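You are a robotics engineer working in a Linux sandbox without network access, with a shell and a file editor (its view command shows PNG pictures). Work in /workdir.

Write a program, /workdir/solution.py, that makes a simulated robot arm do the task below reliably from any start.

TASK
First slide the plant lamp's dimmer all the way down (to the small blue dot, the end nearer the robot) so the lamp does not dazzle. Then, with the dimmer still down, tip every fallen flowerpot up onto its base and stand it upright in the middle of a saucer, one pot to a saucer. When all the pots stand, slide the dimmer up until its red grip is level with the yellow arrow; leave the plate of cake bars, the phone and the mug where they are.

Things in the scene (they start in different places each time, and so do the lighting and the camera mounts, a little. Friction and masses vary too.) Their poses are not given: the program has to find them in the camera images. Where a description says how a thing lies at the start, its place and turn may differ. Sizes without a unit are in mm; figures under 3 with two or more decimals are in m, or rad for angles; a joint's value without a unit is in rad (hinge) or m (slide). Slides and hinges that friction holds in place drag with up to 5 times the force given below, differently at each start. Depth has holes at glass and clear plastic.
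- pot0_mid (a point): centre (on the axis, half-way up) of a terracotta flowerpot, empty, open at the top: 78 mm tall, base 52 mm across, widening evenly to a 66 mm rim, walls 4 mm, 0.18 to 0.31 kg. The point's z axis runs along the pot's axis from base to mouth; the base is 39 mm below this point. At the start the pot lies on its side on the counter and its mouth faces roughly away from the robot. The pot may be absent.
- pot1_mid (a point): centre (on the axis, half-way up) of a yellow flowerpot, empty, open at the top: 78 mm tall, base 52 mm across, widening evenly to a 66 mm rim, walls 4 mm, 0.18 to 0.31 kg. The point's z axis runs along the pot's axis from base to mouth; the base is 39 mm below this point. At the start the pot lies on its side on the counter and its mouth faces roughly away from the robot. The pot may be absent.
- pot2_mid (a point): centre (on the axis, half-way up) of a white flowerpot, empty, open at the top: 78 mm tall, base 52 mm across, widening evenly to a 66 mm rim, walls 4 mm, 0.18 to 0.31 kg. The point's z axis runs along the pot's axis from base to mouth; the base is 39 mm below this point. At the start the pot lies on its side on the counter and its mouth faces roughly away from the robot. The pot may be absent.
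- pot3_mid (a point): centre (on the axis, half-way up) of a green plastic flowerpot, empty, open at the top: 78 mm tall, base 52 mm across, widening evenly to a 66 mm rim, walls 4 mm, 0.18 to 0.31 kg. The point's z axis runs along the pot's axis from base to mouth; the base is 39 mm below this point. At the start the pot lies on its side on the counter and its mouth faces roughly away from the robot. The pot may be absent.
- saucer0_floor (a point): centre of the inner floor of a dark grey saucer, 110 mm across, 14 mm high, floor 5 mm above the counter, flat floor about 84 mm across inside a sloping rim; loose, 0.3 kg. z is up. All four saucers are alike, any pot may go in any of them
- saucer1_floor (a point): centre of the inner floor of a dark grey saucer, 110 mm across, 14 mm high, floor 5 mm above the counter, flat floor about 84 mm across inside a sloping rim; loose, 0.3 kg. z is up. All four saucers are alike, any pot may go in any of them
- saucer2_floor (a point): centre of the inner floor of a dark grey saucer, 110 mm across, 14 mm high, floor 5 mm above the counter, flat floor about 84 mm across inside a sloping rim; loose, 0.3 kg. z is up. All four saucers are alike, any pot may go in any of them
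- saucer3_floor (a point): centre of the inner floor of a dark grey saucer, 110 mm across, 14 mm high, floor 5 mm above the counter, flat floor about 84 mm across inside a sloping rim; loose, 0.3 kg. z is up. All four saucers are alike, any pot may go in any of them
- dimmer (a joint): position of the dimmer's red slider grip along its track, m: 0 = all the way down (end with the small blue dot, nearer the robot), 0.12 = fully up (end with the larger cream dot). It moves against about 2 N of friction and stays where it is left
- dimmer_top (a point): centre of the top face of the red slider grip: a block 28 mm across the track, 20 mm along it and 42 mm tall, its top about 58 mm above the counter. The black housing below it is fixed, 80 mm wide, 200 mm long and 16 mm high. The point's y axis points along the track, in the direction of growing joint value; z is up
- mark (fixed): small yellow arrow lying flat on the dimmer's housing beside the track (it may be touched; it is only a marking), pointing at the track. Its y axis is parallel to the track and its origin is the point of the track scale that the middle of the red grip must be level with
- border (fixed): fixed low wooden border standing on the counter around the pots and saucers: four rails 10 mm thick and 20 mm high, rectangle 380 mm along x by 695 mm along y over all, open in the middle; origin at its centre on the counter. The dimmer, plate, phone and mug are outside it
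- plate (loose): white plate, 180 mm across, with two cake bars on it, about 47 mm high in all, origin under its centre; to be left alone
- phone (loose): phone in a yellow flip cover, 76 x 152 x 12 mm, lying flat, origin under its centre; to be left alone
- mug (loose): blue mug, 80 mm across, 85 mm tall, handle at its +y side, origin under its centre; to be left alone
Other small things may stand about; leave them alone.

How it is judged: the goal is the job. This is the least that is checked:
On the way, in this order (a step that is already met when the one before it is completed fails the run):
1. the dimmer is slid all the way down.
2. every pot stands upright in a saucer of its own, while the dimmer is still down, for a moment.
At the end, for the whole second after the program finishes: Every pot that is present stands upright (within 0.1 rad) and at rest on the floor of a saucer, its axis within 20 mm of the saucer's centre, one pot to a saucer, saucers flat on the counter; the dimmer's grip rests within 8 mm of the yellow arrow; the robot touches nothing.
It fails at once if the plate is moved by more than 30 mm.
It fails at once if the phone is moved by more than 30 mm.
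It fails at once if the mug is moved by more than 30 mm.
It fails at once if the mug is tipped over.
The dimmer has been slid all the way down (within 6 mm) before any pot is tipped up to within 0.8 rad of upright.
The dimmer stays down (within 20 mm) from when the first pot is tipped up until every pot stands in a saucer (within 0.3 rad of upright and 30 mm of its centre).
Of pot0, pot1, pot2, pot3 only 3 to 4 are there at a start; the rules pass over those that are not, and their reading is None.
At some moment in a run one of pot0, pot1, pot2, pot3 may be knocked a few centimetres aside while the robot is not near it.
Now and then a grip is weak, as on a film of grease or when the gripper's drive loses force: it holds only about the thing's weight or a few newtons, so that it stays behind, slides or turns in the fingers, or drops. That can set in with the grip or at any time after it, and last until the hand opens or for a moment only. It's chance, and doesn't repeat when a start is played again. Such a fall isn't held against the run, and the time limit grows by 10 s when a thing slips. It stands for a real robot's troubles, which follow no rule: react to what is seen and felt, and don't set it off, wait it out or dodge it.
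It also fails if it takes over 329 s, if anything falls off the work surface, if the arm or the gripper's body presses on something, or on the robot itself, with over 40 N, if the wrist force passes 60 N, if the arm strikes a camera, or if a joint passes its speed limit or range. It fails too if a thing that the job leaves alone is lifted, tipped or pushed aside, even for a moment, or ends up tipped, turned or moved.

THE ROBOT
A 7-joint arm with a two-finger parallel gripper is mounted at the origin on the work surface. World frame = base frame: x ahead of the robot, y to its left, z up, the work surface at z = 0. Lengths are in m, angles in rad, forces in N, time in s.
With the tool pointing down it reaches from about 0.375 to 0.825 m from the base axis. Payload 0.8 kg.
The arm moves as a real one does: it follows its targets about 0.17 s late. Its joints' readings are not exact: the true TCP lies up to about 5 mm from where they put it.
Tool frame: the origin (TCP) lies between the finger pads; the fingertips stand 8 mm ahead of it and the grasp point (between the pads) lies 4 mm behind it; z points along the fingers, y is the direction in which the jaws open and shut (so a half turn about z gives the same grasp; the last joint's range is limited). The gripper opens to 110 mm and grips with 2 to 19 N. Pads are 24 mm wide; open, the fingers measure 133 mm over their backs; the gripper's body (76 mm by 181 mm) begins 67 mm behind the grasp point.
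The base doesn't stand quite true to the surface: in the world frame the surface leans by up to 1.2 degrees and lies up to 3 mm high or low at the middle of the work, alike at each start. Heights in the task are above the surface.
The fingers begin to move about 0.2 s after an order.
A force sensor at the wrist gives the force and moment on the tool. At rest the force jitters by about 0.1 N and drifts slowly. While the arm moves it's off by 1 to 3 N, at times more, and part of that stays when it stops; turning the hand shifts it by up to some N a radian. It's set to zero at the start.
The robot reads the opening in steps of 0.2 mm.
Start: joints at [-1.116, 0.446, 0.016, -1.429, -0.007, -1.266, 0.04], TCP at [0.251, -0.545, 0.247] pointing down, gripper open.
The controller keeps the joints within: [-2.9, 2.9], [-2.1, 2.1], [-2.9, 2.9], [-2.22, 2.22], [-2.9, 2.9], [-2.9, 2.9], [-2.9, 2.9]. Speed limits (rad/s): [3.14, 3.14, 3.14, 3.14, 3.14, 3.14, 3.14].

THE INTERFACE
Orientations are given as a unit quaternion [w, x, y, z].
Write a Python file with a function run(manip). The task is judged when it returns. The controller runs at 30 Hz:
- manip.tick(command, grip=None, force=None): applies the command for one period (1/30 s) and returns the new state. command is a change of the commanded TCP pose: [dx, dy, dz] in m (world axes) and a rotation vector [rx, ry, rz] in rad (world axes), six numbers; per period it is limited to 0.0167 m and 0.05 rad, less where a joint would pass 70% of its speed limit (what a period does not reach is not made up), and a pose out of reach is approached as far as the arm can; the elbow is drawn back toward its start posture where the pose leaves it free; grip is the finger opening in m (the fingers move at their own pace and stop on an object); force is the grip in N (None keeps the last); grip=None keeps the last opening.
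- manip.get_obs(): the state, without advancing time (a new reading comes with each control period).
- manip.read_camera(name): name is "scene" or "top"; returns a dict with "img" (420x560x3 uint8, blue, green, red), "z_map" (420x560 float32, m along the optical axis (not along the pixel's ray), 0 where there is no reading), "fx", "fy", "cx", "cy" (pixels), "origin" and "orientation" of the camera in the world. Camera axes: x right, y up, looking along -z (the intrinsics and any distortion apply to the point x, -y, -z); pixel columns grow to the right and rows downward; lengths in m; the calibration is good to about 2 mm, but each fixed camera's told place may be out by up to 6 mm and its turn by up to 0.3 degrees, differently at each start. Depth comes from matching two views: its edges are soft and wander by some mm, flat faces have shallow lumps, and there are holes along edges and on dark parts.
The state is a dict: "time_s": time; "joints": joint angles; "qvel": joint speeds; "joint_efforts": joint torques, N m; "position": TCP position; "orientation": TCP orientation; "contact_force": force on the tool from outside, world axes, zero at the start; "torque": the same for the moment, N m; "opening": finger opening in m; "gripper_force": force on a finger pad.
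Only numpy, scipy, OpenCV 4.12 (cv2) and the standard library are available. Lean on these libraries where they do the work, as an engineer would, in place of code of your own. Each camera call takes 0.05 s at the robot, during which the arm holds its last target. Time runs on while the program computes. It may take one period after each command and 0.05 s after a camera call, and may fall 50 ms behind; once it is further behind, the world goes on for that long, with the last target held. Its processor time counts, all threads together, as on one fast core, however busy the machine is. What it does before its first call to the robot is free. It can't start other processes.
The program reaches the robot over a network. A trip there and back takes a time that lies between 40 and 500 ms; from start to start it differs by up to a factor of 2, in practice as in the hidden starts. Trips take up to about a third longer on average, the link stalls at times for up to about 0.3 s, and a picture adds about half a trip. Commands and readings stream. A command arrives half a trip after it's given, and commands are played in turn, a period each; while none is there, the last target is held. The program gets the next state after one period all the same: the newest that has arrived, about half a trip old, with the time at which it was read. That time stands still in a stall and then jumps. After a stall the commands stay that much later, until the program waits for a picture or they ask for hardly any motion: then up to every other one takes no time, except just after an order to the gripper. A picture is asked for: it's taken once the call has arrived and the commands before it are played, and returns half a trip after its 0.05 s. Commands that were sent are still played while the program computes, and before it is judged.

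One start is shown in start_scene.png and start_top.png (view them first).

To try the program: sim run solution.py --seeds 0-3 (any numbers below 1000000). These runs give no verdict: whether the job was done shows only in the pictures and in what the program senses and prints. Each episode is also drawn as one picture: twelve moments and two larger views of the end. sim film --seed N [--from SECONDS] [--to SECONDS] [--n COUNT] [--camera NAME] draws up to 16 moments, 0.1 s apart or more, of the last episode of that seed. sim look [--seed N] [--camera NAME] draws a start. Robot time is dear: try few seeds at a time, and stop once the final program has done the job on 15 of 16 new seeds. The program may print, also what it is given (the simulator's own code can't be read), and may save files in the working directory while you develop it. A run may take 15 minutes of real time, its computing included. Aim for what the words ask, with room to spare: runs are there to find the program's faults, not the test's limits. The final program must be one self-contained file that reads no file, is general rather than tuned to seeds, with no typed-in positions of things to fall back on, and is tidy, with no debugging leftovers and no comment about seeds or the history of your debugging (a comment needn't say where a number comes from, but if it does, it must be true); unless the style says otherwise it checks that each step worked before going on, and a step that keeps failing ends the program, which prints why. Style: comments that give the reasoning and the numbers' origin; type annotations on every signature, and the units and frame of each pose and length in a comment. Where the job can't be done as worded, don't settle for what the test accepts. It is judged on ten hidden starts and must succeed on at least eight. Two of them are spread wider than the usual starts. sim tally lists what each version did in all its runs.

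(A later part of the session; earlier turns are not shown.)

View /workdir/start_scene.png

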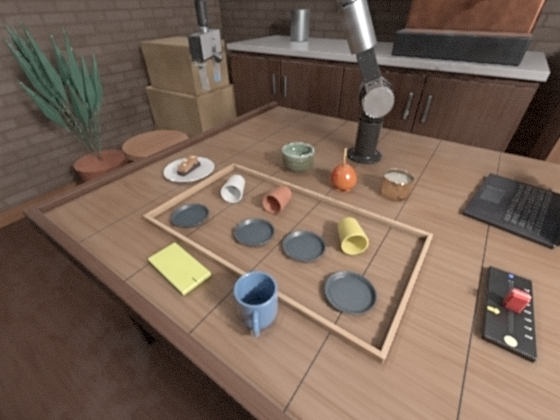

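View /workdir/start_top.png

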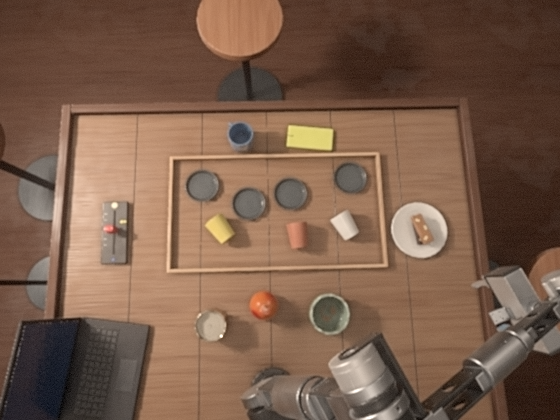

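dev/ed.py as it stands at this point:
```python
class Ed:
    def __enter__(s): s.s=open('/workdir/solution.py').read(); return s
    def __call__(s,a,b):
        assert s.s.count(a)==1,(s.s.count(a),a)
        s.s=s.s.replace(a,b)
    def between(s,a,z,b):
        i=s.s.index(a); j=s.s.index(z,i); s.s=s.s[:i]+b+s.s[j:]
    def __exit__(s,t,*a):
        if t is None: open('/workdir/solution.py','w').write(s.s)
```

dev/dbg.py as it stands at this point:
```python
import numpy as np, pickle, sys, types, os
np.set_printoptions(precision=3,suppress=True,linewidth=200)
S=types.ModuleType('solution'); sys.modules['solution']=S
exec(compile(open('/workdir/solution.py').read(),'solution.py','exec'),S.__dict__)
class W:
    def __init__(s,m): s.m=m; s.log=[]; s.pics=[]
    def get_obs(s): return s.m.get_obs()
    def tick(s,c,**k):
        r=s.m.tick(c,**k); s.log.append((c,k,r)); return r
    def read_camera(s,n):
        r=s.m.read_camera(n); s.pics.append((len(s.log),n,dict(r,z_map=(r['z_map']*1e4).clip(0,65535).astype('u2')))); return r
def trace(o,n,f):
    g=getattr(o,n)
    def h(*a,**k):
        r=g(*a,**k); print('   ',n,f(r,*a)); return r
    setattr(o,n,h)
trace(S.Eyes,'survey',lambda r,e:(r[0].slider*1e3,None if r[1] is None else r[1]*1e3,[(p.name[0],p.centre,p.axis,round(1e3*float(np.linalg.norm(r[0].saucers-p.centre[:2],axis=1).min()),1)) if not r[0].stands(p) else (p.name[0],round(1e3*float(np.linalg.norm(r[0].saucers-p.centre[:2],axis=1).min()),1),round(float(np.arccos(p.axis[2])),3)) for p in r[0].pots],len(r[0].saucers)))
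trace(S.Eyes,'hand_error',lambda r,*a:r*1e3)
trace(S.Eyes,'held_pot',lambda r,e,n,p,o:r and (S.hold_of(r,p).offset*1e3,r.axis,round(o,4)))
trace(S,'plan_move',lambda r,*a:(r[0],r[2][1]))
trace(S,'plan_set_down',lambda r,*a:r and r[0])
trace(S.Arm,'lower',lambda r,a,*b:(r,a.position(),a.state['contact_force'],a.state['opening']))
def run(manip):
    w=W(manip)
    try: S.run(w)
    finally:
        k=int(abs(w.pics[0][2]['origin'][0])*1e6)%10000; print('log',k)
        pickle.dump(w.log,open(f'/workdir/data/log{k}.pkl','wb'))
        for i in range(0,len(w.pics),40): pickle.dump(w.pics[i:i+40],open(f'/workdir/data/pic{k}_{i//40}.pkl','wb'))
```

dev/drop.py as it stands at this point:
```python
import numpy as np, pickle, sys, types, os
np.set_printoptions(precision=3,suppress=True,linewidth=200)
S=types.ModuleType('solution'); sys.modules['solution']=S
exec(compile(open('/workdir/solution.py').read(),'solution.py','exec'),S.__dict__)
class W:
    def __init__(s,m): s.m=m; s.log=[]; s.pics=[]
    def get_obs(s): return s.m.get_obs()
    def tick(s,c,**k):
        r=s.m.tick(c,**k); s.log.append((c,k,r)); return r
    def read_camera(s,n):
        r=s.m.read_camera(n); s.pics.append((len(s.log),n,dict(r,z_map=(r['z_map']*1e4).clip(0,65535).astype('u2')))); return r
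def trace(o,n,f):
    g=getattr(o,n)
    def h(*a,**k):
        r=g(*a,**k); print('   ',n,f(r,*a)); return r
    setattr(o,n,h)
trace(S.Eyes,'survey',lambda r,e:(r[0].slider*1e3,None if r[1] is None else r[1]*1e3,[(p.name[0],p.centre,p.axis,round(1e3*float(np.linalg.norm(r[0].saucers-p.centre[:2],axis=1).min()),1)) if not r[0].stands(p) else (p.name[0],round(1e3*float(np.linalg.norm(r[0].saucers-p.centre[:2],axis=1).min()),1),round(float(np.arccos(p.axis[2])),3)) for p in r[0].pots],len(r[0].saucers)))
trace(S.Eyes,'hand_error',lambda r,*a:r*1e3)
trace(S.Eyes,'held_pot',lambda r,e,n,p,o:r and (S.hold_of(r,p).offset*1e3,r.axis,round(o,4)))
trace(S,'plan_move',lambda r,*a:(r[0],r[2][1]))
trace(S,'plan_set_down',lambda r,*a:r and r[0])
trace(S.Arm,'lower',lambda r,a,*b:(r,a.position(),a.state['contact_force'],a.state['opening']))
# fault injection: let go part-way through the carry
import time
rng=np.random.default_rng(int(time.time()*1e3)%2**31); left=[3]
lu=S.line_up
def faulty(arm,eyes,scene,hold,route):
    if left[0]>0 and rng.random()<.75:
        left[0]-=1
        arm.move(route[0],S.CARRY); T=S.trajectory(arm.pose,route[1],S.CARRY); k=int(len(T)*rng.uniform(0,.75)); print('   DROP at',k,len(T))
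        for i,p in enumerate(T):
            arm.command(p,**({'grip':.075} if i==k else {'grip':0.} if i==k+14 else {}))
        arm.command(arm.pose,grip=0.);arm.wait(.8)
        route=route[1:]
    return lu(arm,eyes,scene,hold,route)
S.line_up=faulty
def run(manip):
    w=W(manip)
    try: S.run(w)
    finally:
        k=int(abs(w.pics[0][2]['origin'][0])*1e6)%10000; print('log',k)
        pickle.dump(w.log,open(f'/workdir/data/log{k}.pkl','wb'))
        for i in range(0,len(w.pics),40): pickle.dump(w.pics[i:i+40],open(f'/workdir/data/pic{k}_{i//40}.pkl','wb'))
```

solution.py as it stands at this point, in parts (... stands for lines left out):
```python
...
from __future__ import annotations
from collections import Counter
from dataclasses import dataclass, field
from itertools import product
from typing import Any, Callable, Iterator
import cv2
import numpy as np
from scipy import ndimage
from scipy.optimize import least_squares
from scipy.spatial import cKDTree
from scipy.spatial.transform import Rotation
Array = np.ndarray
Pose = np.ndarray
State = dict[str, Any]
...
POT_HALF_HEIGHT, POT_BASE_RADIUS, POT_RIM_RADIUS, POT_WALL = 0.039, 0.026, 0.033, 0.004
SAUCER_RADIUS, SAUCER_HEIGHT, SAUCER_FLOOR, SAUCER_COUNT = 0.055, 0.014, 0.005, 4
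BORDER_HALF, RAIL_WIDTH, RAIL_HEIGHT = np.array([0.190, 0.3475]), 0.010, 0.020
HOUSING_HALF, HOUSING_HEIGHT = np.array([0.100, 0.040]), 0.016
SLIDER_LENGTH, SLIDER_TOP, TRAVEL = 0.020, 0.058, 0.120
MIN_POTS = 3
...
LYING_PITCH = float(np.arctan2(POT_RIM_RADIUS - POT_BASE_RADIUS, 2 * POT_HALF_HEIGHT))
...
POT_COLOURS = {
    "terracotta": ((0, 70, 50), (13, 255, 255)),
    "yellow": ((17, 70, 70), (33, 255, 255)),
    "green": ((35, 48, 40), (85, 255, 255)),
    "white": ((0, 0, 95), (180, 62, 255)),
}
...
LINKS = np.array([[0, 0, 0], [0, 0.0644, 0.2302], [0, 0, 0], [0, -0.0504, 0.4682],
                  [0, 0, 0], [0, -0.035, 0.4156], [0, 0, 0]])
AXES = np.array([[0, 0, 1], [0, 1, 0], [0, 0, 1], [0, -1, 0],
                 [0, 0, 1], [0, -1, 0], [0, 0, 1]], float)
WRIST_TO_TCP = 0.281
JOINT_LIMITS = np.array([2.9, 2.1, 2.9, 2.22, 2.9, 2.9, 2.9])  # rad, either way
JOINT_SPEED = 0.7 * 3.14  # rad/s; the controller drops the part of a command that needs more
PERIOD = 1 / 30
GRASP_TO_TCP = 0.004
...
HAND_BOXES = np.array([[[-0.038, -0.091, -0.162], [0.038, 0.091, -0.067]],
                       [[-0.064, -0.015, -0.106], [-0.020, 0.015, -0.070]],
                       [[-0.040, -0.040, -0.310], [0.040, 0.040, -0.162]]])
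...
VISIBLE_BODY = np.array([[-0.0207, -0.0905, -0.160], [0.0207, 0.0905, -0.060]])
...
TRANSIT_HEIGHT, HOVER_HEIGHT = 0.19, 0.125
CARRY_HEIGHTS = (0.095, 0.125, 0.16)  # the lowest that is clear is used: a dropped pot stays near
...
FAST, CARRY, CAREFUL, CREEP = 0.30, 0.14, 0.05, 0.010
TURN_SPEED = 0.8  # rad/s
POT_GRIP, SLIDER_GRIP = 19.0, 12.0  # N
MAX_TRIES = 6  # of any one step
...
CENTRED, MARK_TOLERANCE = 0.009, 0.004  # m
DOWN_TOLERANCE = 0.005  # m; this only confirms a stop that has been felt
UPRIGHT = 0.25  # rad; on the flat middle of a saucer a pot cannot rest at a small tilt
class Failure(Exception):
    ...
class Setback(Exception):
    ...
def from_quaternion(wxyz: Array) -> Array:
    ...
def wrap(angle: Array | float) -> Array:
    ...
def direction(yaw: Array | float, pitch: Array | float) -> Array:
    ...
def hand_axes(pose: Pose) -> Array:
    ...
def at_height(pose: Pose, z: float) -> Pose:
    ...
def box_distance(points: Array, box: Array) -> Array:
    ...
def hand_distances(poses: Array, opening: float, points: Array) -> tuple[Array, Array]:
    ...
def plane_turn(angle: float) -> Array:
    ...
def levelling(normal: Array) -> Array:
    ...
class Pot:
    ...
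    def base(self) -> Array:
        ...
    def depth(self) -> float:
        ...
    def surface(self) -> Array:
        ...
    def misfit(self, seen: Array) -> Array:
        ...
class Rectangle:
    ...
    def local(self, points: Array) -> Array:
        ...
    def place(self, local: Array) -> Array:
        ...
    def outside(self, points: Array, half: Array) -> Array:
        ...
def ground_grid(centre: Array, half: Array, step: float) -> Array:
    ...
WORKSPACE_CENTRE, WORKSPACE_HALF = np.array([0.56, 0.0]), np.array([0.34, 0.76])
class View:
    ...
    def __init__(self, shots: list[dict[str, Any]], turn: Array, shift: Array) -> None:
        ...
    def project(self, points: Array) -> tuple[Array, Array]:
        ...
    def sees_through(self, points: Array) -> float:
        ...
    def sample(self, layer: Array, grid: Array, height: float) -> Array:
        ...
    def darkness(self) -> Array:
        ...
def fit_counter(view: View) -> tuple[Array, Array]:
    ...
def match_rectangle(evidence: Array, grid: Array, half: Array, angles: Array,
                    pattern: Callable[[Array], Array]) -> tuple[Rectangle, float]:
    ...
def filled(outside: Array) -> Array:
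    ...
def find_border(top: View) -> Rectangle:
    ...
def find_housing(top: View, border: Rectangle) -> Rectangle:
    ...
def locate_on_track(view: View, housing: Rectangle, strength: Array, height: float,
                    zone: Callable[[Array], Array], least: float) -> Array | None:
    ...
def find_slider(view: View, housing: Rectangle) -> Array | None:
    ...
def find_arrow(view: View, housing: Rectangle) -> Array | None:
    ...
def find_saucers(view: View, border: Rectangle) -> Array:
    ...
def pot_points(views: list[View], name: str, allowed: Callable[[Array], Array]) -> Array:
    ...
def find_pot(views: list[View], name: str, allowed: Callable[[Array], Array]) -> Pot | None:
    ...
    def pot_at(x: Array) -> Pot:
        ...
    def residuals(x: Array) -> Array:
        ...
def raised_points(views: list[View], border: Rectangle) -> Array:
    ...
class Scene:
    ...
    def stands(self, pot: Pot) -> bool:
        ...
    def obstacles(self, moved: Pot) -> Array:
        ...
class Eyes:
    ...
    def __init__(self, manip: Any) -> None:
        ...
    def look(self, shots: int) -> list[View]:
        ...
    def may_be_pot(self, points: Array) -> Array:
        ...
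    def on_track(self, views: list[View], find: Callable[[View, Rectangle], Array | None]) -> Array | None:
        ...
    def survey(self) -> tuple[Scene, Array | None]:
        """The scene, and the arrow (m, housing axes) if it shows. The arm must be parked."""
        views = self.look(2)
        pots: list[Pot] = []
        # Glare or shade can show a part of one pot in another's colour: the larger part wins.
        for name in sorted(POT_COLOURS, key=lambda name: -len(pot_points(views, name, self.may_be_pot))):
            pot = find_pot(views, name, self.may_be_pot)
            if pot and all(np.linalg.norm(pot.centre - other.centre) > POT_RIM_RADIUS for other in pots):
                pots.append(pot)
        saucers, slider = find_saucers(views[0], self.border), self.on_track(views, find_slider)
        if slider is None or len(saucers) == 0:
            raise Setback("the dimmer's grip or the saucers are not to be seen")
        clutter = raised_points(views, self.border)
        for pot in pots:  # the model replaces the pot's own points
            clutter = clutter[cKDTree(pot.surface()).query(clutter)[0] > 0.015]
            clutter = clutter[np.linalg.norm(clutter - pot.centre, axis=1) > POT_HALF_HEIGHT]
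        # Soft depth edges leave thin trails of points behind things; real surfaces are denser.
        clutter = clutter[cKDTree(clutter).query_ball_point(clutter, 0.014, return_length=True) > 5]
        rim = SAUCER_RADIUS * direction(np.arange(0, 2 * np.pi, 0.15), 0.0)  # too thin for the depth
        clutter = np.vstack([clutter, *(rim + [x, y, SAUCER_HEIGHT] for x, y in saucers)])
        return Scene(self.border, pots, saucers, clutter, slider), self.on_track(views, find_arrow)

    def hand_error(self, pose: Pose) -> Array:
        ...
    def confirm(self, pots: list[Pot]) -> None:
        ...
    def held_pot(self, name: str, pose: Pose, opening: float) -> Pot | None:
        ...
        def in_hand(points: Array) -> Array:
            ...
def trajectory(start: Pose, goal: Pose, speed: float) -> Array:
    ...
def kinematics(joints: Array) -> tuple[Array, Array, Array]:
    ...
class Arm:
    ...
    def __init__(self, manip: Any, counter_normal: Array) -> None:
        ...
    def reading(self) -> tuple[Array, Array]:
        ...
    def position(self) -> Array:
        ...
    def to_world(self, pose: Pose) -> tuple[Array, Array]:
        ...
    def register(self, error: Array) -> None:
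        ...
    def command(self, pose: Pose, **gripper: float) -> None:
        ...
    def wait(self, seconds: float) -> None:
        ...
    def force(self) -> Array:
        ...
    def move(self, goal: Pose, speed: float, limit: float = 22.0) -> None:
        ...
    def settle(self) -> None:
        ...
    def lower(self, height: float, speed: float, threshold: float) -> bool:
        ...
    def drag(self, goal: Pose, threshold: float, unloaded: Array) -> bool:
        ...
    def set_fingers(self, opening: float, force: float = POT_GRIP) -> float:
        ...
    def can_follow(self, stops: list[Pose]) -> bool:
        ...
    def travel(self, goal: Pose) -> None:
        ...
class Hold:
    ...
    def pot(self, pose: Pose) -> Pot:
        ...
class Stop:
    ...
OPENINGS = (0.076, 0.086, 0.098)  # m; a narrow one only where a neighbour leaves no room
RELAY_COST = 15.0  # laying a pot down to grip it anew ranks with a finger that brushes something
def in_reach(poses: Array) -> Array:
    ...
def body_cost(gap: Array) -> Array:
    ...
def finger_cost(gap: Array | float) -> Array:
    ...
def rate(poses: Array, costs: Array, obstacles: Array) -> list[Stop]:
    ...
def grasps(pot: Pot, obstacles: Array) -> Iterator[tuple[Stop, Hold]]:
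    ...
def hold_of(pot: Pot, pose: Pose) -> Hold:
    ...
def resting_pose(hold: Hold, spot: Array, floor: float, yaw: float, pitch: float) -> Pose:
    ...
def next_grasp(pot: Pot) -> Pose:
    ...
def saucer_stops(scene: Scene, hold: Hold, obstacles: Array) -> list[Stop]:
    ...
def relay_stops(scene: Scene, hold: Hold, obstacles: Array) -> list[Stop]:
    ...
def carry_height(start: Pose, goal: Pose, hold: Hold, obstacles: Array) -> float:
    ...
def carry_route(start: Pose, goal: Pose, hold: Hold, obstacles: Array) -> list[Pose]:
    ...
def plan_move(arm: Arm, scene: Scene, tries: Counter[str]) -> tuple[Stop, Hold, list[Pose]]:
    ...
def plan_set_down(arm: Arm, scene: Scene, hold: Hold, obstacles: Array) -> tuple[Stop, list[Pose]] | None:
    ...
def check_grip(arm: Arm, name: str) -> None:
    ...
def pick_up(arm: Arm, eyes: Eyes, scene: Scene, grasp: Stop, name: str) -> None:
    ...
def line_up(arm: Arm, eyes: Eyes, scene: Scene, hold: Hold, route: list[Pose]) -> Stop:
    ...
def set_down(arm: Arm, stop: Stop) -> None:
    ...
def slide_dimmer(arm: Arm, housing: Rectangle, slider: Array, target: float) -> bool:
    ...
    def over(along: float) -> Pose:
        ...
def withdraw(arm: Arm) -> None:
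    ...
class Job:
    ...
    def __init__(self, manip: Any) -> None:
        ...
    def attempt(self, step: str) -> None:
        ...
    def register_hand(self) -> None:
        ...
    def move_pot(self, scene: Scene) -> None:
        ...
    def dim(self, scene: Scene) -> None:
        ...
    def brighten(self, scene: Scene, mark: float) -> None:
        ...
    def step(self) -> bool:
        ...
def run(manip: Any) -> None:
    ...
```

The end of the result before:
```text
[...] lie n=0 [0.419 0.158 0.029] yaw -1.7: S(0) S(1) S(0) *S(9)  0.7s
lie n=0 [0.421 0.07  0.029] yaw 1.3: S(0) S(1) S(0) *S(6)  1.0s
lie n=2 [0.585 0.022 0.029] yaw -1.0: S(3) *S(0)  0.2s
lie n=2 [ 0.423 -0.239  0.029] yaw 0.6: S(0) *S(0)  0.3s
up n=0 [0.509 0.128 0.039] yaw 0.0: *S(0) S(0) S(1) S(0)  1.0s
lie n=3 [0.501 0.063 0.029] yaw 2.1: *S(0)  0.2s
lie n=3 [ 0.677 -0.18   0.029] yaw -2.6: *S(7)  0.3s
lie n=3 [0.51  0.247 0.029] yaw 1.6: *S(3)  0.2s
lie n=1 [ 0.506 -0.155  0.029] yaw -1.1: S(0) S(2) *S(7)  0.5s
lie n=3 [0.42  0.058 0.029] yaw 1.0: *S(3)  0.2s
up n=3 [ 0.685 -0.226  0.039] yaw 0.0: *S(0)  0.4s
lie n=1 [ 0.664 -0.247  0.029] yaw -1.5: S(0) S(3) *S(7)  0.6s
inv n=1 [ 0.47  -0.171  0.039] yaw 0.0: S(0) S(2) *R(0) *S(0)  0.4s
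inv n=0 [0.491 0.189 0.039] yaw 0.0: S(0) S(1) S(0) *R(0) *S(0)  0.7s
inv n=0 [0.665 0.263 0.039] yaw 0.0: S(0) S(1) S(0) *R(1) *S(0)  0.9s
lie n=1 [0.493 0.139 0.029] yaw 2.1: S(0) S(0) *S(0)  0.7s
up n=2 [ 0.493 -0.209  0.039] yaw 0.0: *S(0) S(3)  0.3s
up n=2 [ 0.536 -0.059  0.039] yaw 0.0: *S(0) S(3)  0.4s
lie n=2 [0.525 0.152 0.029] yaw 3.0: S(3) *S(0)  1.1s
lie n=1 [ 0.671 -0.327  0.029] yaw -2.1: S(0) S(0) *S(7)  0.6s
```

```bash
cd /workdir/dev; python3 - <<'E'
from ed import Ed
with Ed() as r:
    r('''        clutter = np.vstack([clutter, *(rim + [x, y, SAUCER_HEIGHT] for x, y in saucers)])
''','''        # What is to be left alone gets a wider berth: it is taken to be 12 mm nearer and taller.
        tall = clutter[(self.border.outside(clutter, BORDER_HALF) > 0.01) & (clutter[:, 2] > 0.03)]
        inward = np.c_[self.border.centre - tall[:, :2], np.zeros(len(tall))]
        berth = tall + 0.012 * (inward / np.linalg.norm(inward, axis=1, keepdims=True) + [0, 0, 1])
        clutter = np.vstack([clutter, berth, *(rim + [x, y, SAUCER_HEIGHT] for x, y in saucers)])
''')
s=open('dbg.py').read()
open('odd.py','w').write(s.replace("def run(manip):","""
import time
rng=np.random.default_rng(int(time.time()*1e3)%2**31); left=['rev','inv'] 
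mp=S.Job.move_pot
def odd(job,scene):
    if not left: return mp(job,scene)
    kind=left.pop(0); arm=job.arm
    g,h,r=S.plan_move(arm,scene,job.tries); pot=[p for p in scene.pots if p.name==h.name][0]; az=np.arctan2(pot.centre[1],pot.centre[0]); y=np.arctan2(pot.axis[1],pot.axis[0])
    if abs(y)>1.2: left.append(kind); return mp(job,scene)
    if kind=='rev':
        pose=np.r_[pot.centre,y,0.]; goal=np.r_[pot.centre,az+rng.choice([-1,1])*rng.uniform(2.0,2.7),0.]
        hh=S.hold_of(pot,pose)
    else:
        pose=np.r_[pot.centre,y,.7]; hh=S.hold_of(pot,pose); goal=S.resting_pose(hh,pot.centre[:2],0,y,-np.pi/2)
        pose0=np.r_[pot.centre,y,0.]
        # turn it sideways first so that the outward lean is in reach
        side=az+1.4*np.sign(-pot.centre[1])
        S.pick_up(arm,job.eyes,scene,S.Stop(0,pose0,.09),pot.name); arm.move(S.at_height(pose0,.13),.14); p1=np.r_[pot.centre,side,0.]; arm.move(S.at_height(p1,.13),.14); arm.settle()
        h0=S.hold_of(pot,pose0); arm.move(np.r_[p1[:2],.13,side,-.75],.14); arm.settle(); arm.command(arm.pose,force=2.); arm.wait(1.5); arm.command(arm.pose,force=19.); arm.wait(.5)
        arm.move(S.at_height(arm.pose,.075),.05); arm.set_fingers(.09); print('   ODD',kind,pot.name); return
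    print('   ODD',kind,pot.name)
    S.pick_up(arm,job.eyes,scene,S.Stop(0,pose,.09),pot.name); arm.move(S.at_height(pose,.13),.14); arm.move(S.at_height(goal,.13),.14); arm.settle(); S.set_down(arm,S.Stop(0,goal,.09))
S.Job.move_pot=odd
def run(manip):"""))
open('weak.py','w').write(s.replace("def run(manip):","""
import time
rng=np.random.default_rng(int(time.time()*1e3)%2**31); left=[4]
pu=S.pick_up; cm=S.Arm.command; ev={}
def pick(arm,*a):
    pu(arm,*a); ev.clear()
    if left[0]>0:
        left[0]-=1; n=len(arm.manip.log)+int(rng.uniform(0,70)); d=int(rng.choice([15,30,1000])); ev[n]=2.0; ev[n+d]=19.; print('   WEAK from',n-len(arm.manip.log),'for',d)
def command(arm,pose,**k):
    if k.get('grip',0)>.05: ev.clear()
    if len(arm.manip.log) in ev: k['force']=ev[len(arm.manip.log)]
    cm(arm,pose,**k)
S.pick_up=pick; S.Arm.command=command
def run(manip):"""))
E
cd ..; rm data/pic*; F="s/array//g;s/Stop(cost=//;s/  */ /g"; sim run dev/weak.py --seeds 6-7 | sed "$F" | grep -v 'lower (F'; sim run dev/odd.py --seeds 8-9 | sed "$F"| grep -v 'lower (F'
```

```text
seed 6: ran (238.73 s, 10.32 s of it while the program computed)
 peaks (forces smoothed over 0.04 s; joint_speed as a share of its limit): {'wrist_N': 49.53, 'joint_speed': 0.55}
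 printed:
 survey (([34.636, -2.163]), ([ 32.125, -29.356]), [('w', ([0.529, 0.079, 0.029]), ([ 0.993, -0.11 , 0.045]), 129.3), ('t', ([ 0.459, -0.268, 0.029]), ([ 0.978, -0.193, 0.085]), 185.2), ('y', ([ 0.462, -0.116, 0.028]), ([ 0.917, -0.383, 0.113]), 171.2), ('g', ([0.455, 0.239, 0.029]), ([0.971, 0.231, 0.069]), 173.0)], 4)
 hand_error [ 0.268 -6.051 -0.985]
 8.2 s: slide the dimmer down
 survey (([-59.407, -1.829]), ([ 32.327, -28.431]), [('t', ([ 0.481, -0.184, 0.029]), ([ 0.972, -0.229, 0.058]), 167.2), ('w', ([0.529, 0.079, 0.029]), ([ 0.997, -0.063, 0.037]), 129.1), ('y', ([ 0.463, -0.111, 0.028]), ([ 0.989, -0.132, 0.072]), 170.4), ('g', ([0.455, 0.238, 0.029]), ([0.964, 0.255, 0.082]), 172.8)], 4)
 plan_move (0.0, pose=([ 0.533, 0.078, 0.029, -0.063, -0.716]), opening=0.098), ([0.658, 0.089, 0.095, 0.135, 0.818]))
 29.2 s: move the white pot
 WEAK from 4 for 15
 held_pot (([30.283, -0.093, 5.732]), ([-0.972, -0.148, 0.184]), 0.0608)
 plan_set_down 0.6439468816251308, pose=([ 0.635, 0.086, 0.065, 0.135, -0.567]), opening=0.098)
 held_pot (([26.003, -0.187, 2.786]), ([ 0.013, -0.022, 1. ]), 0.0608)
 plan_set_down 0.621518669289564, pose=([ 0.637, 0.086, 0.06 , 0.135, -0.557]), opening=0.098)
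 lower (True, ([0.637, 0.086, 0.06 ]), ([-2.053, 0.36 , 2.904]), 0.060756)
 survey (([-59.323, -1.824]), ([ 32.183, -28.434]), [('w', 2.8, 0.01), ('t', ([ 0.48 , -0.183, 0.029]), ([ 0.968, -0.249, 0.042]), 167.9), ('y', ([ 0.463, -0.111, 0.029]), ([ 0.991, -0.113, 0.078]), 170.3), ('g', ([0.455, 0.238, 0.029]), ([0.961, 0.265, 0.083]), 173.0)], 4)
 plan_move (0.18767539193804667, pose=([ 0.459, 0.239, 0.029, 0.27 , -0.716]), opening=0.098), ([0.628, 0.229, 0.095, 0.349, 0.772]))
 56.4 s: move the green pot
 WEAK from 58 for 15
 held_pot (([-0.407, -0.333, 2.329]), ([-0.021, -0.01 , 1. ]), 0.0624)
 plan_set_down 1.120683913043308, pose=([0.626, 0.228, 0.046, 0.349, 0.749]), opening=0.098)
 lower (True, ([0.627, 0.228, 0.048]), ([-2.985, -0.455, 2.114]), 0.062416)
 survey (([-59.438, -2.118]), ([ 32.192, -28.473]), [('g', 1.5, 0.048), ('w', 4.4, 0.012), ('y', ([ 0.462, -0.11 , 0.028]), ([ 0.987, -0.14 , 0.083]), 171.1), ('t', ([ 0.48 , -0.183, 0.029]), ([ 0.965, -0.261, 0.042]), 167.7)], 4)
 plan_move (14.200445549476122, pose=([ 0.484, -0.184, 0.029, -0.264, -0.96 ]), opening=0.098), ([ 0.644, -0.265, 0.095, -0.39 , 0.569]))
 84.8 s: move the terracotta pot
 92.8 s: recover: the hand ran into something
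 survey (([-59.501, -2.01 ]), ([ 32.342, -28.487]), [('g', 1.5, 0.049), ('w', 4.2, 0.015), ('y', ([ 0.461, -0.11 , 0.028]), ([ 0.987, -0.129, 0.094]), 172.2), ('t', ([ 0.48 , -0.183, 0.029]), ([ 0.969, -0.245, 0.037]), 167.8)], 4)
 plan_move (12.794343238637572, pose=([ 0.484, -0.184, 0.029, -0.248, -0.96 ]), opening=0.098), ([ 0.644, -0.265, 0.095, -0.39 , 0.574]))
 98.3 s: move the terracotta pot
 106.6 s: recover: the hand ran into something
 survey (([-59.447, -2.107]), ([ 32.288, -28.507]), [('g', 1.6, 0.041), ('w', 4.7, 0.022), ('y', ([ 0.461, -0.109, 0.028]), ([ 0.991, -0.097, 0.088]), 173.1), ('t', ([ 0.481, -0.183, 0.029]), ([ 0.963, -0.265, 0.058]), 166.7)], 4)
 plan_move (13.995083701022228, pose=([ 0.485, -0.184, 0.029, -0.268, -0.716]), opening=0.098), ([ 0.644, -0.265, 0.095, -0.39 , 0.798]))
 113.2 s: move the terracotta pot
 121.1 s: recover: the hand ran into something
 survey (([-59.514, -2.024]), ([ 32.282, -28.434]), [('g', 1.3, 0.056), ('w', 4.8, 0.007), ('y', ([ 0.46 , -0.108, 0.028]), ([ 0.982, -0.152, 0.111]), 173.8), ('t', ([ 0.481, -0.183, 0.029]), ([ 0.968, -0.245, 0.056]), 167.1)], 4)
 plan_move (11.559943818760344, pose=([ 0.485, -0.184, 0.029, -0.247, -0.716]), opening=0.098), ([ 0.644, -0.265, 0.095, -0.39 , 0.799]))
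 127.8 s: move the terracotta pot
 135.7 s: recover: the hand ran into something
 survey (([-59.436, -2.132]), ([ 32.305, -28.446]), [('g', 1.4, 0.053), ('w', 4.7, 0.02), ('t', ([ 0.481, -0.183, 0.029]), ([ 0.965, -0.255, 0.056]), 167.4), ('y', ([ 0.453, -0.107, 0.028]), ([0.859, 0.502, 0.101]), 180.3)], 4)
 plan_move (17.480042917486593, pose=([ 0.457, -0.105, 0.028, 0.529, -0.96 ]), opening=0.086), ([ 0.644, -0.265, 0.125, -0.39 , 0.51 ]))
 142.8 s: move the yellow pot
 153.4 s: recover: the hand ran into something
 survey (([-59.355, -1.919]), ([ 32.309, -28.488]), [('g', 3.2, 0.062), ('w', 3.5, 0.005), ('t', ([ 0.481, -0.185, 0.029]), ([ 0.978, -0.193, 0.076]), 167.9), ('y', ([ 0.453, -0.107, 0.027]), ([0.894, 0.436, 0.099]), 181.0)], 4)
 plan_move (16.048222455733494, pose=([ 0.456, -0.105, 0.028, 0.454, -0.716]), opening=0.076), ([ 0.644, -0.265, 0.125, -0.39 , 0.756]))
 162.9 s: move the yellow pot
 WEAK from 66 for 30
 held_pot (([-0.669, -0.081, 2.529]), ([-0.064, 0.025, 0.998]), 0.0621)
 plan_set_down 0.9513906551848033, pose=([ 0.643, -0.265, 0.046, -0.39 , 0.688]), opening=0.098)
 lower (True, ([ 0.644, -0.265, 0.047]), ([-1.356, 0.524, 1.113]), 0.062084)
 survey (([-59.359, -2.031]), ([ 32.316, -28.447]), [('g', 1.2, 0.048), ('w', 4.7, 0.016), ('t', ([ 0.482, -0.187, 0.029]), ([ 0.989, -0.13 , 0.065]), 168.7), ('y', 3.2, 0.068)], 4)
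 plan_move (0.0, pose=([ 0.485, -0.187, 0.029, -0.13 , -0.716]), opening=0.098), ([ 0.634, -0.113, 0.095, -0.177, 0.79 ]))
 188.3 s: move the terracotta pot
 WEAK from 47 for 30
 held_pot (([ 1.53 , -0.015, 6.257]), ([-0.069, 0.017, 0.997]), 0.0613)
 plan_set_down 1.033624046465043, pose=([ 0.628, -0.113, 0.048, -0.177, 0.719]), opening=0.098)
 lower (True, ([ 0.629, -0.113, 0.046]), ([-2.162, 0.676, 2.818]), 0.061253999999999996)
 survey (([-59.3 , -2.181]), ([ 32.33 , -28.496]), [('g', 1.6, 0.041), ('w', 4.9, 0.015), ('y', 2.7, 0.039), ('t', 0.8, 0.029)], 4)
 212.0 s: slide the dimmer to the arrow
 survey (([31.239, -2.127]), ([ 32.584, -29.461]), [('g', 1.6, 0.038), ('w', 4.7, 0.024), ('y', 2.6, 0.037), ('t', 1.5, 0.043)], 4)
 done: every pot stands in a saucer and the dimmer is at its arrow
 log 9712
seed 7: ran (181.01 s, 8.57 s of it while the program computed)
 peaks (forces smoothed over 0.04 s; joint_speed as a share of its limit): {'wrist_N': 17.49, 'joint_speed': 0.54}
 printed:
 survey (([24.992, 2.075]), ([ 33.312, -27.052]), [('g', ([0.467, 0.229, 0.029]), ([0.961, 0.266, 0.079]), 148.4), ('y', ([0.497, 0.095, 0.028]), ([0.996, 0.063, 0.065]), 165.9), ('w', ([ 0.469, -0.091, 0.028]), ([0.719, 0.688, 0.1 ]), 155.5), ('t', ([ 0.514, -0.188, 0.029]), ([0.753, 0.656, 0.052]), 132.7)], 4)
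 hand_error [-2.843 -5.297 1.108]
 8.4 s: slide the dimmer down
 survey (([-58.904, 1.514]), ([ 32.877, -25.879]), [('g', ([0.466, 0.229, 0.029]), ([0.962, 0.261, 0.079]), 148.9), ('y', ([0.497, 0.095, 0.028]), ([0.997, 0.053, 0.051]), 165.4), ('w', ([ 0.469, -0.09 , 0.028]), ([0.718, 0.69 , 0.089]), 155.7), ('t', ([ 0.514, -0.189, 0.029]), ([0.742, 0.667, 0.073]), 131.6)], 4)
 plan_move (0.0, pose=([ 0.501, 0.095, 0.029, 0.053, -0.716]), opening=0.098), ([0.661, 0.058, 0.095, 0.087, 0.804]))
 31.6 s: move the yellow pot
 39.5 s: recover: the yellow pot has moved since the survey
 survey (([-58.857, 1.532]), ([ 32.845, -25.924]), [('g', ([0.466, 0.229, 0.029]), ([0.96 , 0.27 , 0.074]), 149.0), ('y', ([0.448, 0.069, 0.029]), ([0.979, 0.192, 0.065]), 213.2), ('w', ([ 0.47 , -0.09 , 0.028]), ([0.694, 0.715, 0.079]), 154.3), ('t', ([ 0.516, -0.188, 0.029]), ([0.719, 0.691, 0.074]), 130.8)], 4)
 plan_move (0.0, pose=([ 0.47 , 0.23 , 0.029, 0.274, -0.716]), opening=0.098), ([0.614, 0.212, 0.095, 0.332, 0.781]))
 47.5 s: move the green pot
 WEAK from 40 for 1000
 held_pot (([6.897, 0.422, 7.065]), ([-0.063, 0.001, 0.998]), 0.0618)
 plan_set_down 1.0427760080041182, pose=([0.605, 0.209, 0.045, 0.332, 0.721]), opening=0.098)
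 lower (True, ([0.605, 0.209, 0.047]), ([-2.199, -0.65 , 0.523]), 0.061752)
 survey (([-58.889, 1.414]), ([ 32.825, -25.897]), [('g', 2.0, 0.03), ('y', ([0.448, 0.069, 0.03 ]), ([0.981, 0.175, 0.084]), 213.3), ('w', ([ 0.469, -0.089, 0.028]), ([0.732, 0.672, 0.112]), 155.1), ('t', ([ 0.515, -0.188, 0.028]), ([0.719, 0.691, 0.074]), 131.9)], 4)
 plan_move (1.0000000000000027, pose=([ 0.472, -0.087, 0.028, 0.743, -0.593]), opening=0.086), ([0.661, 0.058, 0.095, 0.087, 0.865]))
 76.6 s: move the white pot
 WEAK from 37 for 30
 held_pot (([ 7.139, 0.611, 16.993]), ([-0.13 , -0.04 , 0.991]), 0.0599)
 plan_set_down 1.0696818498142215, pose=([0.644, 0.057, 0.052, 0.087, 0.731]), opening=0.098)
 lower (True, ([0.645, 0.057, 0.054]), ([-2.722, 0.484, 2.011]), 0.059926)
 survey (([-58.902, 1.523]), ([ 32.84 , -25.959]), [('g', 2.2, 0.029), ('w', 1.0, 0.014), ('y', ([0.448, 0.068, 0.029]), ([0.974, 0.213, 0.08 ]), 212.8), ('t', ([ 0.515, -0.19 , 0.029]), ([0.686, 0.725, 0.057]), 130.3)], 4)
 plan_move (0.0, pose=([ 0.518, -0.188, 0.029, 0.813, -0.716]), opening=0.098), ([ 0.61 , -0.28 , 0.095, -0.431, 0.798]))
 103.4 s: move the terracotta pot
 WEAK from 32 for 30
 held_pot (([ 6.397, 3.069, 12.234]), ([-0.517, 0.265, 0.814]), 0.0614)
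 plan_set_down 0.0635922709704958, pose=([ 0.603, -0.274, 0.055, -0.431, 0.178]), opening=0.098)
 held_pot (([ 7.14 , 2.859, 11.315]), ([-0.013, 0.025, 1. ]), 0.0614)
 plan_set_down 0.04894570303945037, pose=([ 0.603, -0.274, 0.054, -0.431, 0.156]), opening=0.098)
 lower (True, ([ 0.603, -0.274, 0.056]), ([-1.653, 0.911, 0.874]), 0.061419999999999995)
 survey (([-58.928, 1.46 ]), ([ 32.837, -26.005]), [('g', 2.4, 0.04), ('w', 1.0, 0.022), ('t', 2.8, 0.057), ('y', ([0.448, 0.068, 0.03 ]), ([0.98 , 0.186, 0.071]), 213.2)], 4)
 plan_move (0.0, pose=([ 0.452, 0.069, 0.03 , 0.188, -0.716]), opening=0.098), ([ 0.625, -0.083, 0.095, -0.133, 0.784]))
 130.7 s: move the yellow pot
 WEAK from 60 for 15
 held_pot (([-0.948, 1.015, 5.494]), ([-0.097, 0.016, 0.995]), 0.0624)
 plan_set_down 0.9409321231550194, pose=([ 0.622, -0.082, 0.049, -0.133, 0.686]), opening=0.098)
 lower (True, ([ 0.623, -0.082, 0.051]), ([-2.441, 0.341, 1.676]), 0.062416)
 survey (([-58.929, 1.432]), ([ 32.778, -25.909]), [('g', 1.7, 0.007), ('w', 1.8, 0.023), ('y', 1.9, 0.039), ('t', 2.6, 0.061)], 4)
 154.9 s: slide the dimmer to the arrow
 survey (([32.502, 2.555]), ([ 32.967, -27.341]), [('g', 2.2, 0.024), ('w', 2.2, 0.023), ('y', 1.3, 0.035), ('t', 2.8, 0.059)], 4)
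 done: every pot stands in a saucer and the dimmer is at its arrow
 log 8821
seed 6 drawn, picture: /workdir/pics/film_17_6.png
seed 7 drawn, picture: /workdir/pics/film_17_7.png
2 run
seed 8: ran (236.46 s, 7.27 s of it while the program computed)
 peaks (forces smoothed over 0.04 s; joint_speed as a share of its limit): {'wrist_N': 16.82, 'joint_speed': 0.52}
 printed:
 survey (([6.082, 0.269]), ([ 20.273, -27.688]), [('y', ([0.457, 0.172, 0.029]), ([ 0.855, -0.512, 0.081]), 156.2), ('w', ([ 0.476, -0.092, 0.029]), ([ 0.948, -0.304, 0.095]), 148.4), ('t', ([ 0.439, -0.297, 0.028]), ([ 0.992, -0.115, 0.049]), 131.6)], 4)
 hand_error [-3.024 -7.238 1.022]
 8.4 s: slide the dimmer down
 survey (([-62.104, -0.791]), ([ 19.82 , -27.032]), [('y', ([0.455, 0.173, 0.028]), ([ 0.863, -0.502, 0.055]), 157.9), ('w', ([ 0.48 , -0.018, 0.029]), ([ 0.765, -0.642, 0.057]), 127.0), ('t', ([ 0.439, -0.296, 0.028]), ([ 0.991, -0.116, 0.063]), 131.7)], 4)
 plan_move (0.0, pose=([ 0.459, 0.171, 0.029, -0.527, -0.716]), opening=0.098), ([0.634, 0.206, 0.095, 0.314, 0.8 ]))
 ODD rev yellow
 lower (True, ([0.456, 0.173, 0.032]), ([0.401, 3.98 , 1.694]), 0.060092)
 survey (([-62.063, -0.713]), ([ 19.823, -27.028]), [('y', ([0.454, 0.175, 0.028]), ([-0.9 , 0.428, 0.085]), 160.0), ('w', ([ 0.48 , -0.018, 0.029]), ([ 0.767, -0.639, 0.057]), 126.8), ('t', ([ 0.438, -0.298, 0.027]), ([ 0.994, -0.077, 0.072]), 132.9)], 4)
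 plan_move (0.7192702242477677, pose=([ 0.483, -0.02 , 0.03 , 2.446, 0.785]), opening=0.098), ([ 0.574, 0.068, 0.095, 0.118, -0.728]))
 ODD inv white
 survey (([-62.01 , -0.762]), ([ 19.722, -27.013]), [('w', ([0.488, 0.109, 0.03 ]), ([-0.228, 0.969, 0.091]), 95.1), ('y', ([0.455, 0.177, 0.028]), ([-0.905, 0.42 , 0.073]), 160.9), ('t', ([ 0.44 , -0.298, 0.028]), ([ 0.994, -0.089, 0.055]), 131.8)], 4)
 plan_move (1.7048439454878217, pose=([ 0.444, -0.298, 0.028, -0.09 , -0.838]), opening=0.086), ([ 0.566, -0.261, 0.095, -0.431, 0.678]))
 99.8 s: move the terracotta pot
 held_pot (([-0.323, 2.496, 0.675]), ([ 0.046, -0.048, 0.998]), 0.0619)
 plan_set_down 1.0959437520183548, pose=([ 0.567, -0.258, 0.045, -0.431, 0.74 ]), opening=0.098)
 lower (True, ([ 0.568, -0.259, 0.047]), ([ 1.379, -0.236, 2.665]), 0.061918)
 survey (([-62.062, -0.714]), ([ 19.678, -26.998]), [('w', ([0.487, 0.109, 0.03 ]), ([-0.222, 0.971, 0.083]), 95.1), ('y', ([0.455, 0.177, 0.028]), ([-0.902, 0.426, 0.075]), 161.4), ('t', 1.6, 0.079)], 4)
 plan_move (5.86641438457363, pose=([ 0.487, 0.113, 0.037, 1.796, -0.593]), opening=0.098), ([0.627, 0.203, 0.125, 0.464, 0.894]))
 122.6 s: move the white pot
 held_pot (([2.706, 1.237, 8.59 ]), ([-0.022, 0.001, 1. ]), 0.0599)
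 plan_set_down 1.9732959722966885, pose=([0.626, 0.203, 0.047, 0.464, 0.875]), opening=0.098)
 lower (True, ([0.625, 0.203, 0.049]), ([ 1.402, -0.533, 3.884]), 0.059926)
 survey (([-61.996, -0.752]), ([ 19.847, -27.012]), [('w', 1.3, 0.026), ('y', ([0.453, 0.185, 0.028]), ([-0.958, 0.274, 0.089]), 168.0), ('t', 1.5, 0.074)], 4)
 plan_move (0.0, pose=([ 0.449, 0.186, 0.029, -0.278, 0.349]), opening=0.098), ([ 0.567, 0.073, 0.095, -0.38 , -0.933]))
 156.5 s: move the yellow pot
 held_pot (([ 2.437, 0.905, -4.729]), ([-0.228, 0.148, 0.962]), 0.0613)
 plan_set_down 8.642550202468307, pose=([ 0.563, 0.075, 0.048, -0.38 , -1.003]), opening=0.098)
 lower (True, ([0.563, 0.075, 0.046]), ([ 2.718, -0.733, -0.162]), 0.061253999999999996)
 survey (([-62.044, -0.787]), ([ 19.869, -27.027]), [('w', 1.2, 0.021), ('y', ([0.566, 0.074, 0.045]), ([ 0.019, -0.039, 0.999]), 9.2), ('t', 1.4, 0.046)], 4)
 plan_move (0.0, pose=([ 0.566, 0.074, 0.049, -2.618, 0. ]), opening=0.098), ([0.573, 0.068, 0.095, 0.118, 0.004]))
 182.7 s: move the yellow pot
 held_pot (([0.756, 0.762, 4.294]), ([-0.017, 0.017, 1. ]), 0.0598)
 plan_set_down 0.00024589917236614116, pose=([ 0.573, 0.069, 0.048, 0.118, -0.011]), opening=0.098)
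 lower (True, ([0.573, 0.069, 0.05 ]), ([ 1.269, -0.241, 2.868]), 0.05976)
 survey (([-62.017, -0.791]), ([ 19.76 , -26.992]), [('w', 1.5, 0.037), ('y', 0.8, 0.02), ('t', 1.2, 0.037)], 4)
 209.8 s: slide the dimmer to the arrow
 survey (([18.485, 0.422]), ([ 19.87 , -28.447]), [('w', 1.2, 0.027), ('y', 0.6, 0.025), ('t', 1.3, 0.084)], 4)
 done: every pot stands in a saucer and the dimmer is at its arrow
 log 3667
seed 9: ran (238.56 s, 8.28 s of it while the program computed)
 peaks (forces smoothed over 0.04 s; joint_speed as a share of its limit): {'wrist_N': 27.18, 'joint_speed': 0.6}
 printed:
 survey (([28.942, -4.056]), ([ 23.702, -30.203]), [('w', ([0.517, 0.19 , 0.029]), ([0.993, 0.079, 0.087]), 145.4), ('g', ([ 0.451, -0.189, 0.03 ]), ([0.984, 0.171, 0.04 ]), 208.9), ('y', ([ 0.457, -0.02 , 0.029]), ([0.786, 0.615, 0.068]), 194.0)], 4)
 hand_error [ 4.676 -1.873 0.482]
 8.4 s: slide the dimmer down
 survey (([-61.225, -3.926]), ([ 23.447, -28.001]), [('w', ([0.517, 0.189, 0.029]), ([0.988, 0.119, 0.098]), 146.0), ('g', ([ 0.451, -0.189, 0.03 ]), ([0.98 , 0.192, 0.055]), 208.6), ('y', ([ 0.458, -0.02 , 0.029]), ([0.794, 0.604, 0.064]), 193.4)], 4)
 plan_move (0.0, pose=([ 0.521, 0.19 , 0.029, 0.12 , -0.716]), opening=0.098), ([0.656, 0.235, 0.095, 0.344, 0.757]))
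 ODD rev white
 lower (True, ([0.517, 0.189, 0.029]), ([-4.439, 0.042, 5.518]), 0.061087999999999996)
 survey (([-61.282, -3.872]), ([ 23.551, -28.113]), [('w', ([0.521, 0.189, 0.029]), ([-0.731, 0.679, 0.072]), 141.8), ('g', ([ 0.412, -0.151, 0.028]), ([ 0.994, -0.054, 0.091]), 251.0), ('y', ([ 0.457, -0.021, 0.029]), ([0.794, 0.605, 0.048]), 194.6)], 4)
 plan_move (0.0, pose=([ 0.518, 0.192, 0.029, 2.393, -0.716]), opening=0.098), ([0.656, 0.235, 0.095, 0.344, 0.783]))
 plan_move (0.0, pose=([ 0.518, 0.192, 0.029, 2.393, -0.716]), opening=0.098), ([0.656, 0.235, 0.095, 0.344, 0.783]))
 66.7 s: move the white pot
 held_pot (([ 3.201, -0.718, 1.145]), ([-0.016, -0.015, 1. ]), 0.0619)
 plan_set_down 1.4801686635412228, pose=([0.653, 0.233, 0.043, 0.344, 0.763]), opening=0.098)
 lower (True, ([0.653, 0.233, 0.046]), ([-2.515, 0.765, 2.507]), 0.061918)
 survey (([-61.205, -3.942]), ([ 23.5 , -27.881]), [('w', 2.0, 0.029), ('g', ([ 0.411, -0.151, 0.028]), ([ 0.996, -0.039, 0.076]), 251.8), ('y', ([ 0.458, -0.02 , 0.029]), ([0.784, 0.617, 0.068]), 192.3)], 4)
 plan_move (0.0, pose=([ 0.462, -0.017, 0.029, 0.667, -0.716]), opening=0.098), ([0.629, 0.07 , 0.095, 0.111, 0.787]))
 ODD inv yellow
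 survey (([-61.245, -4.017]), ([ 23.302, -28.106]), [('w', 2.1, 0.019), ('y', ([0.431, 0.025, 0.028]), ([-0.876, -0.474, 0.092]), 202.5), ('g', ([ 0.411, -0.151, 0.028]), ([ 0.994, -0.071, 0.081]), 251.4)], 4)
 plan_move (0.0, pose=([ 0.415, -0.151, 0.028, -0.071, -0.716]), opening=0.098), ([ 0.651, -0.075, 0.095, -0.115, 0.774]))
 130.8 s: move the green pot
 held_pot (([-0.348, 0.813, -0.368]), ([0.014, 0.031, 0.999]), 0.0619)
 plan_set_down 1.2666867639739898, pose=([ 0.652, -0.075, 0.044, -0.115, 0.784]), opening=0.098)
 lower (True, ([ 0.652, -0.075, 0.046]), ([-1.728, 1.338, 2.346]), 0.061918)
 survey (([-61.261, -3.835]), ([ 23.638, -28.009]), [('w', 2.1, 0.03), ('g', 1.7, 0.038), ('y', ([0.431, 0.025, 0.028]), ([-0.871, -0.481, 0.103]), 202.2)], 4)
 plan_move (0.029893755667465622, pose=([ 0.428, 0.023, 0.029, -2.637, 0. ]), opening=0.098), ([ 0.489, 0.191, 0.095, 0.373, -0.014]))
 154.7 s: move the yellow pot
 held_pot (([ 3.636, -1.322, -1.528]), ([0.926, 0.37 , 0.073]), 0.0611)
 plan_set_down 15.01087861732799, pose=([0.482, 0.187, 0.028, 0.373, 0.003]), opening=0.098)
 lower (True, ([0.483, 0.188, 0.028]), ([-2.934, 1.165, 7.502]), 0.061087999999999996)
 survey (([-61.153, -3.899]), ([ 23.561, -28.006]), [('w', 2.0, 0.028), ('g', 1.5, 0.03), ('y', ([0.483, 0.19 , 0.029]), ([0.946, 0.318, 0.062]), 182.0)], 4)
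 plan_move (0.0, pose=([ 0.486, 0.191, 0.029, 0.324, -0.716]), opening=0.098), ([0.629, 0.07 , 0.095, 0.111, 0.793]))
 185.7 s: move the yellow pot
 held_pot (([-0.748, 0.425, 3.852]), ([-0.03 , 0.048, 0.998]), 0.0624)
 plan_set_down 1.1817817910007373, pose=([0.626, 0.07 , 0.047, 0.111, 0.769]), opening=0.098)
 lower (True, ([0.627, 0.07 , 0.049]), ([-2.35 , 0.934, 3.789]), 0.062416)
 survey (([-61.13 , -3.824]), ([ 23.451, -28.246]), [('w', 2.0, 0.02), ('y', 1.8, 0.023), ('g', 1.6, 0.033)], 4)
 210.5 s: slide the dimmer to the arrow
 survey (([24.336, -3.955]), ([ 24.238, -30.173]), [('w', 3.2, 0.023), ('y', 1.7, 0.026), ('g', 2.5, 0.04)], 4)
 done: every pot stands in a saucer and the dimmer is at its arrow
 log 8610
seed 8 drawn, picture: /workdir/pics/film_19_8.png
seed 9 drawn, picture: /workdir/pics/film_19_9.png
2 run
```

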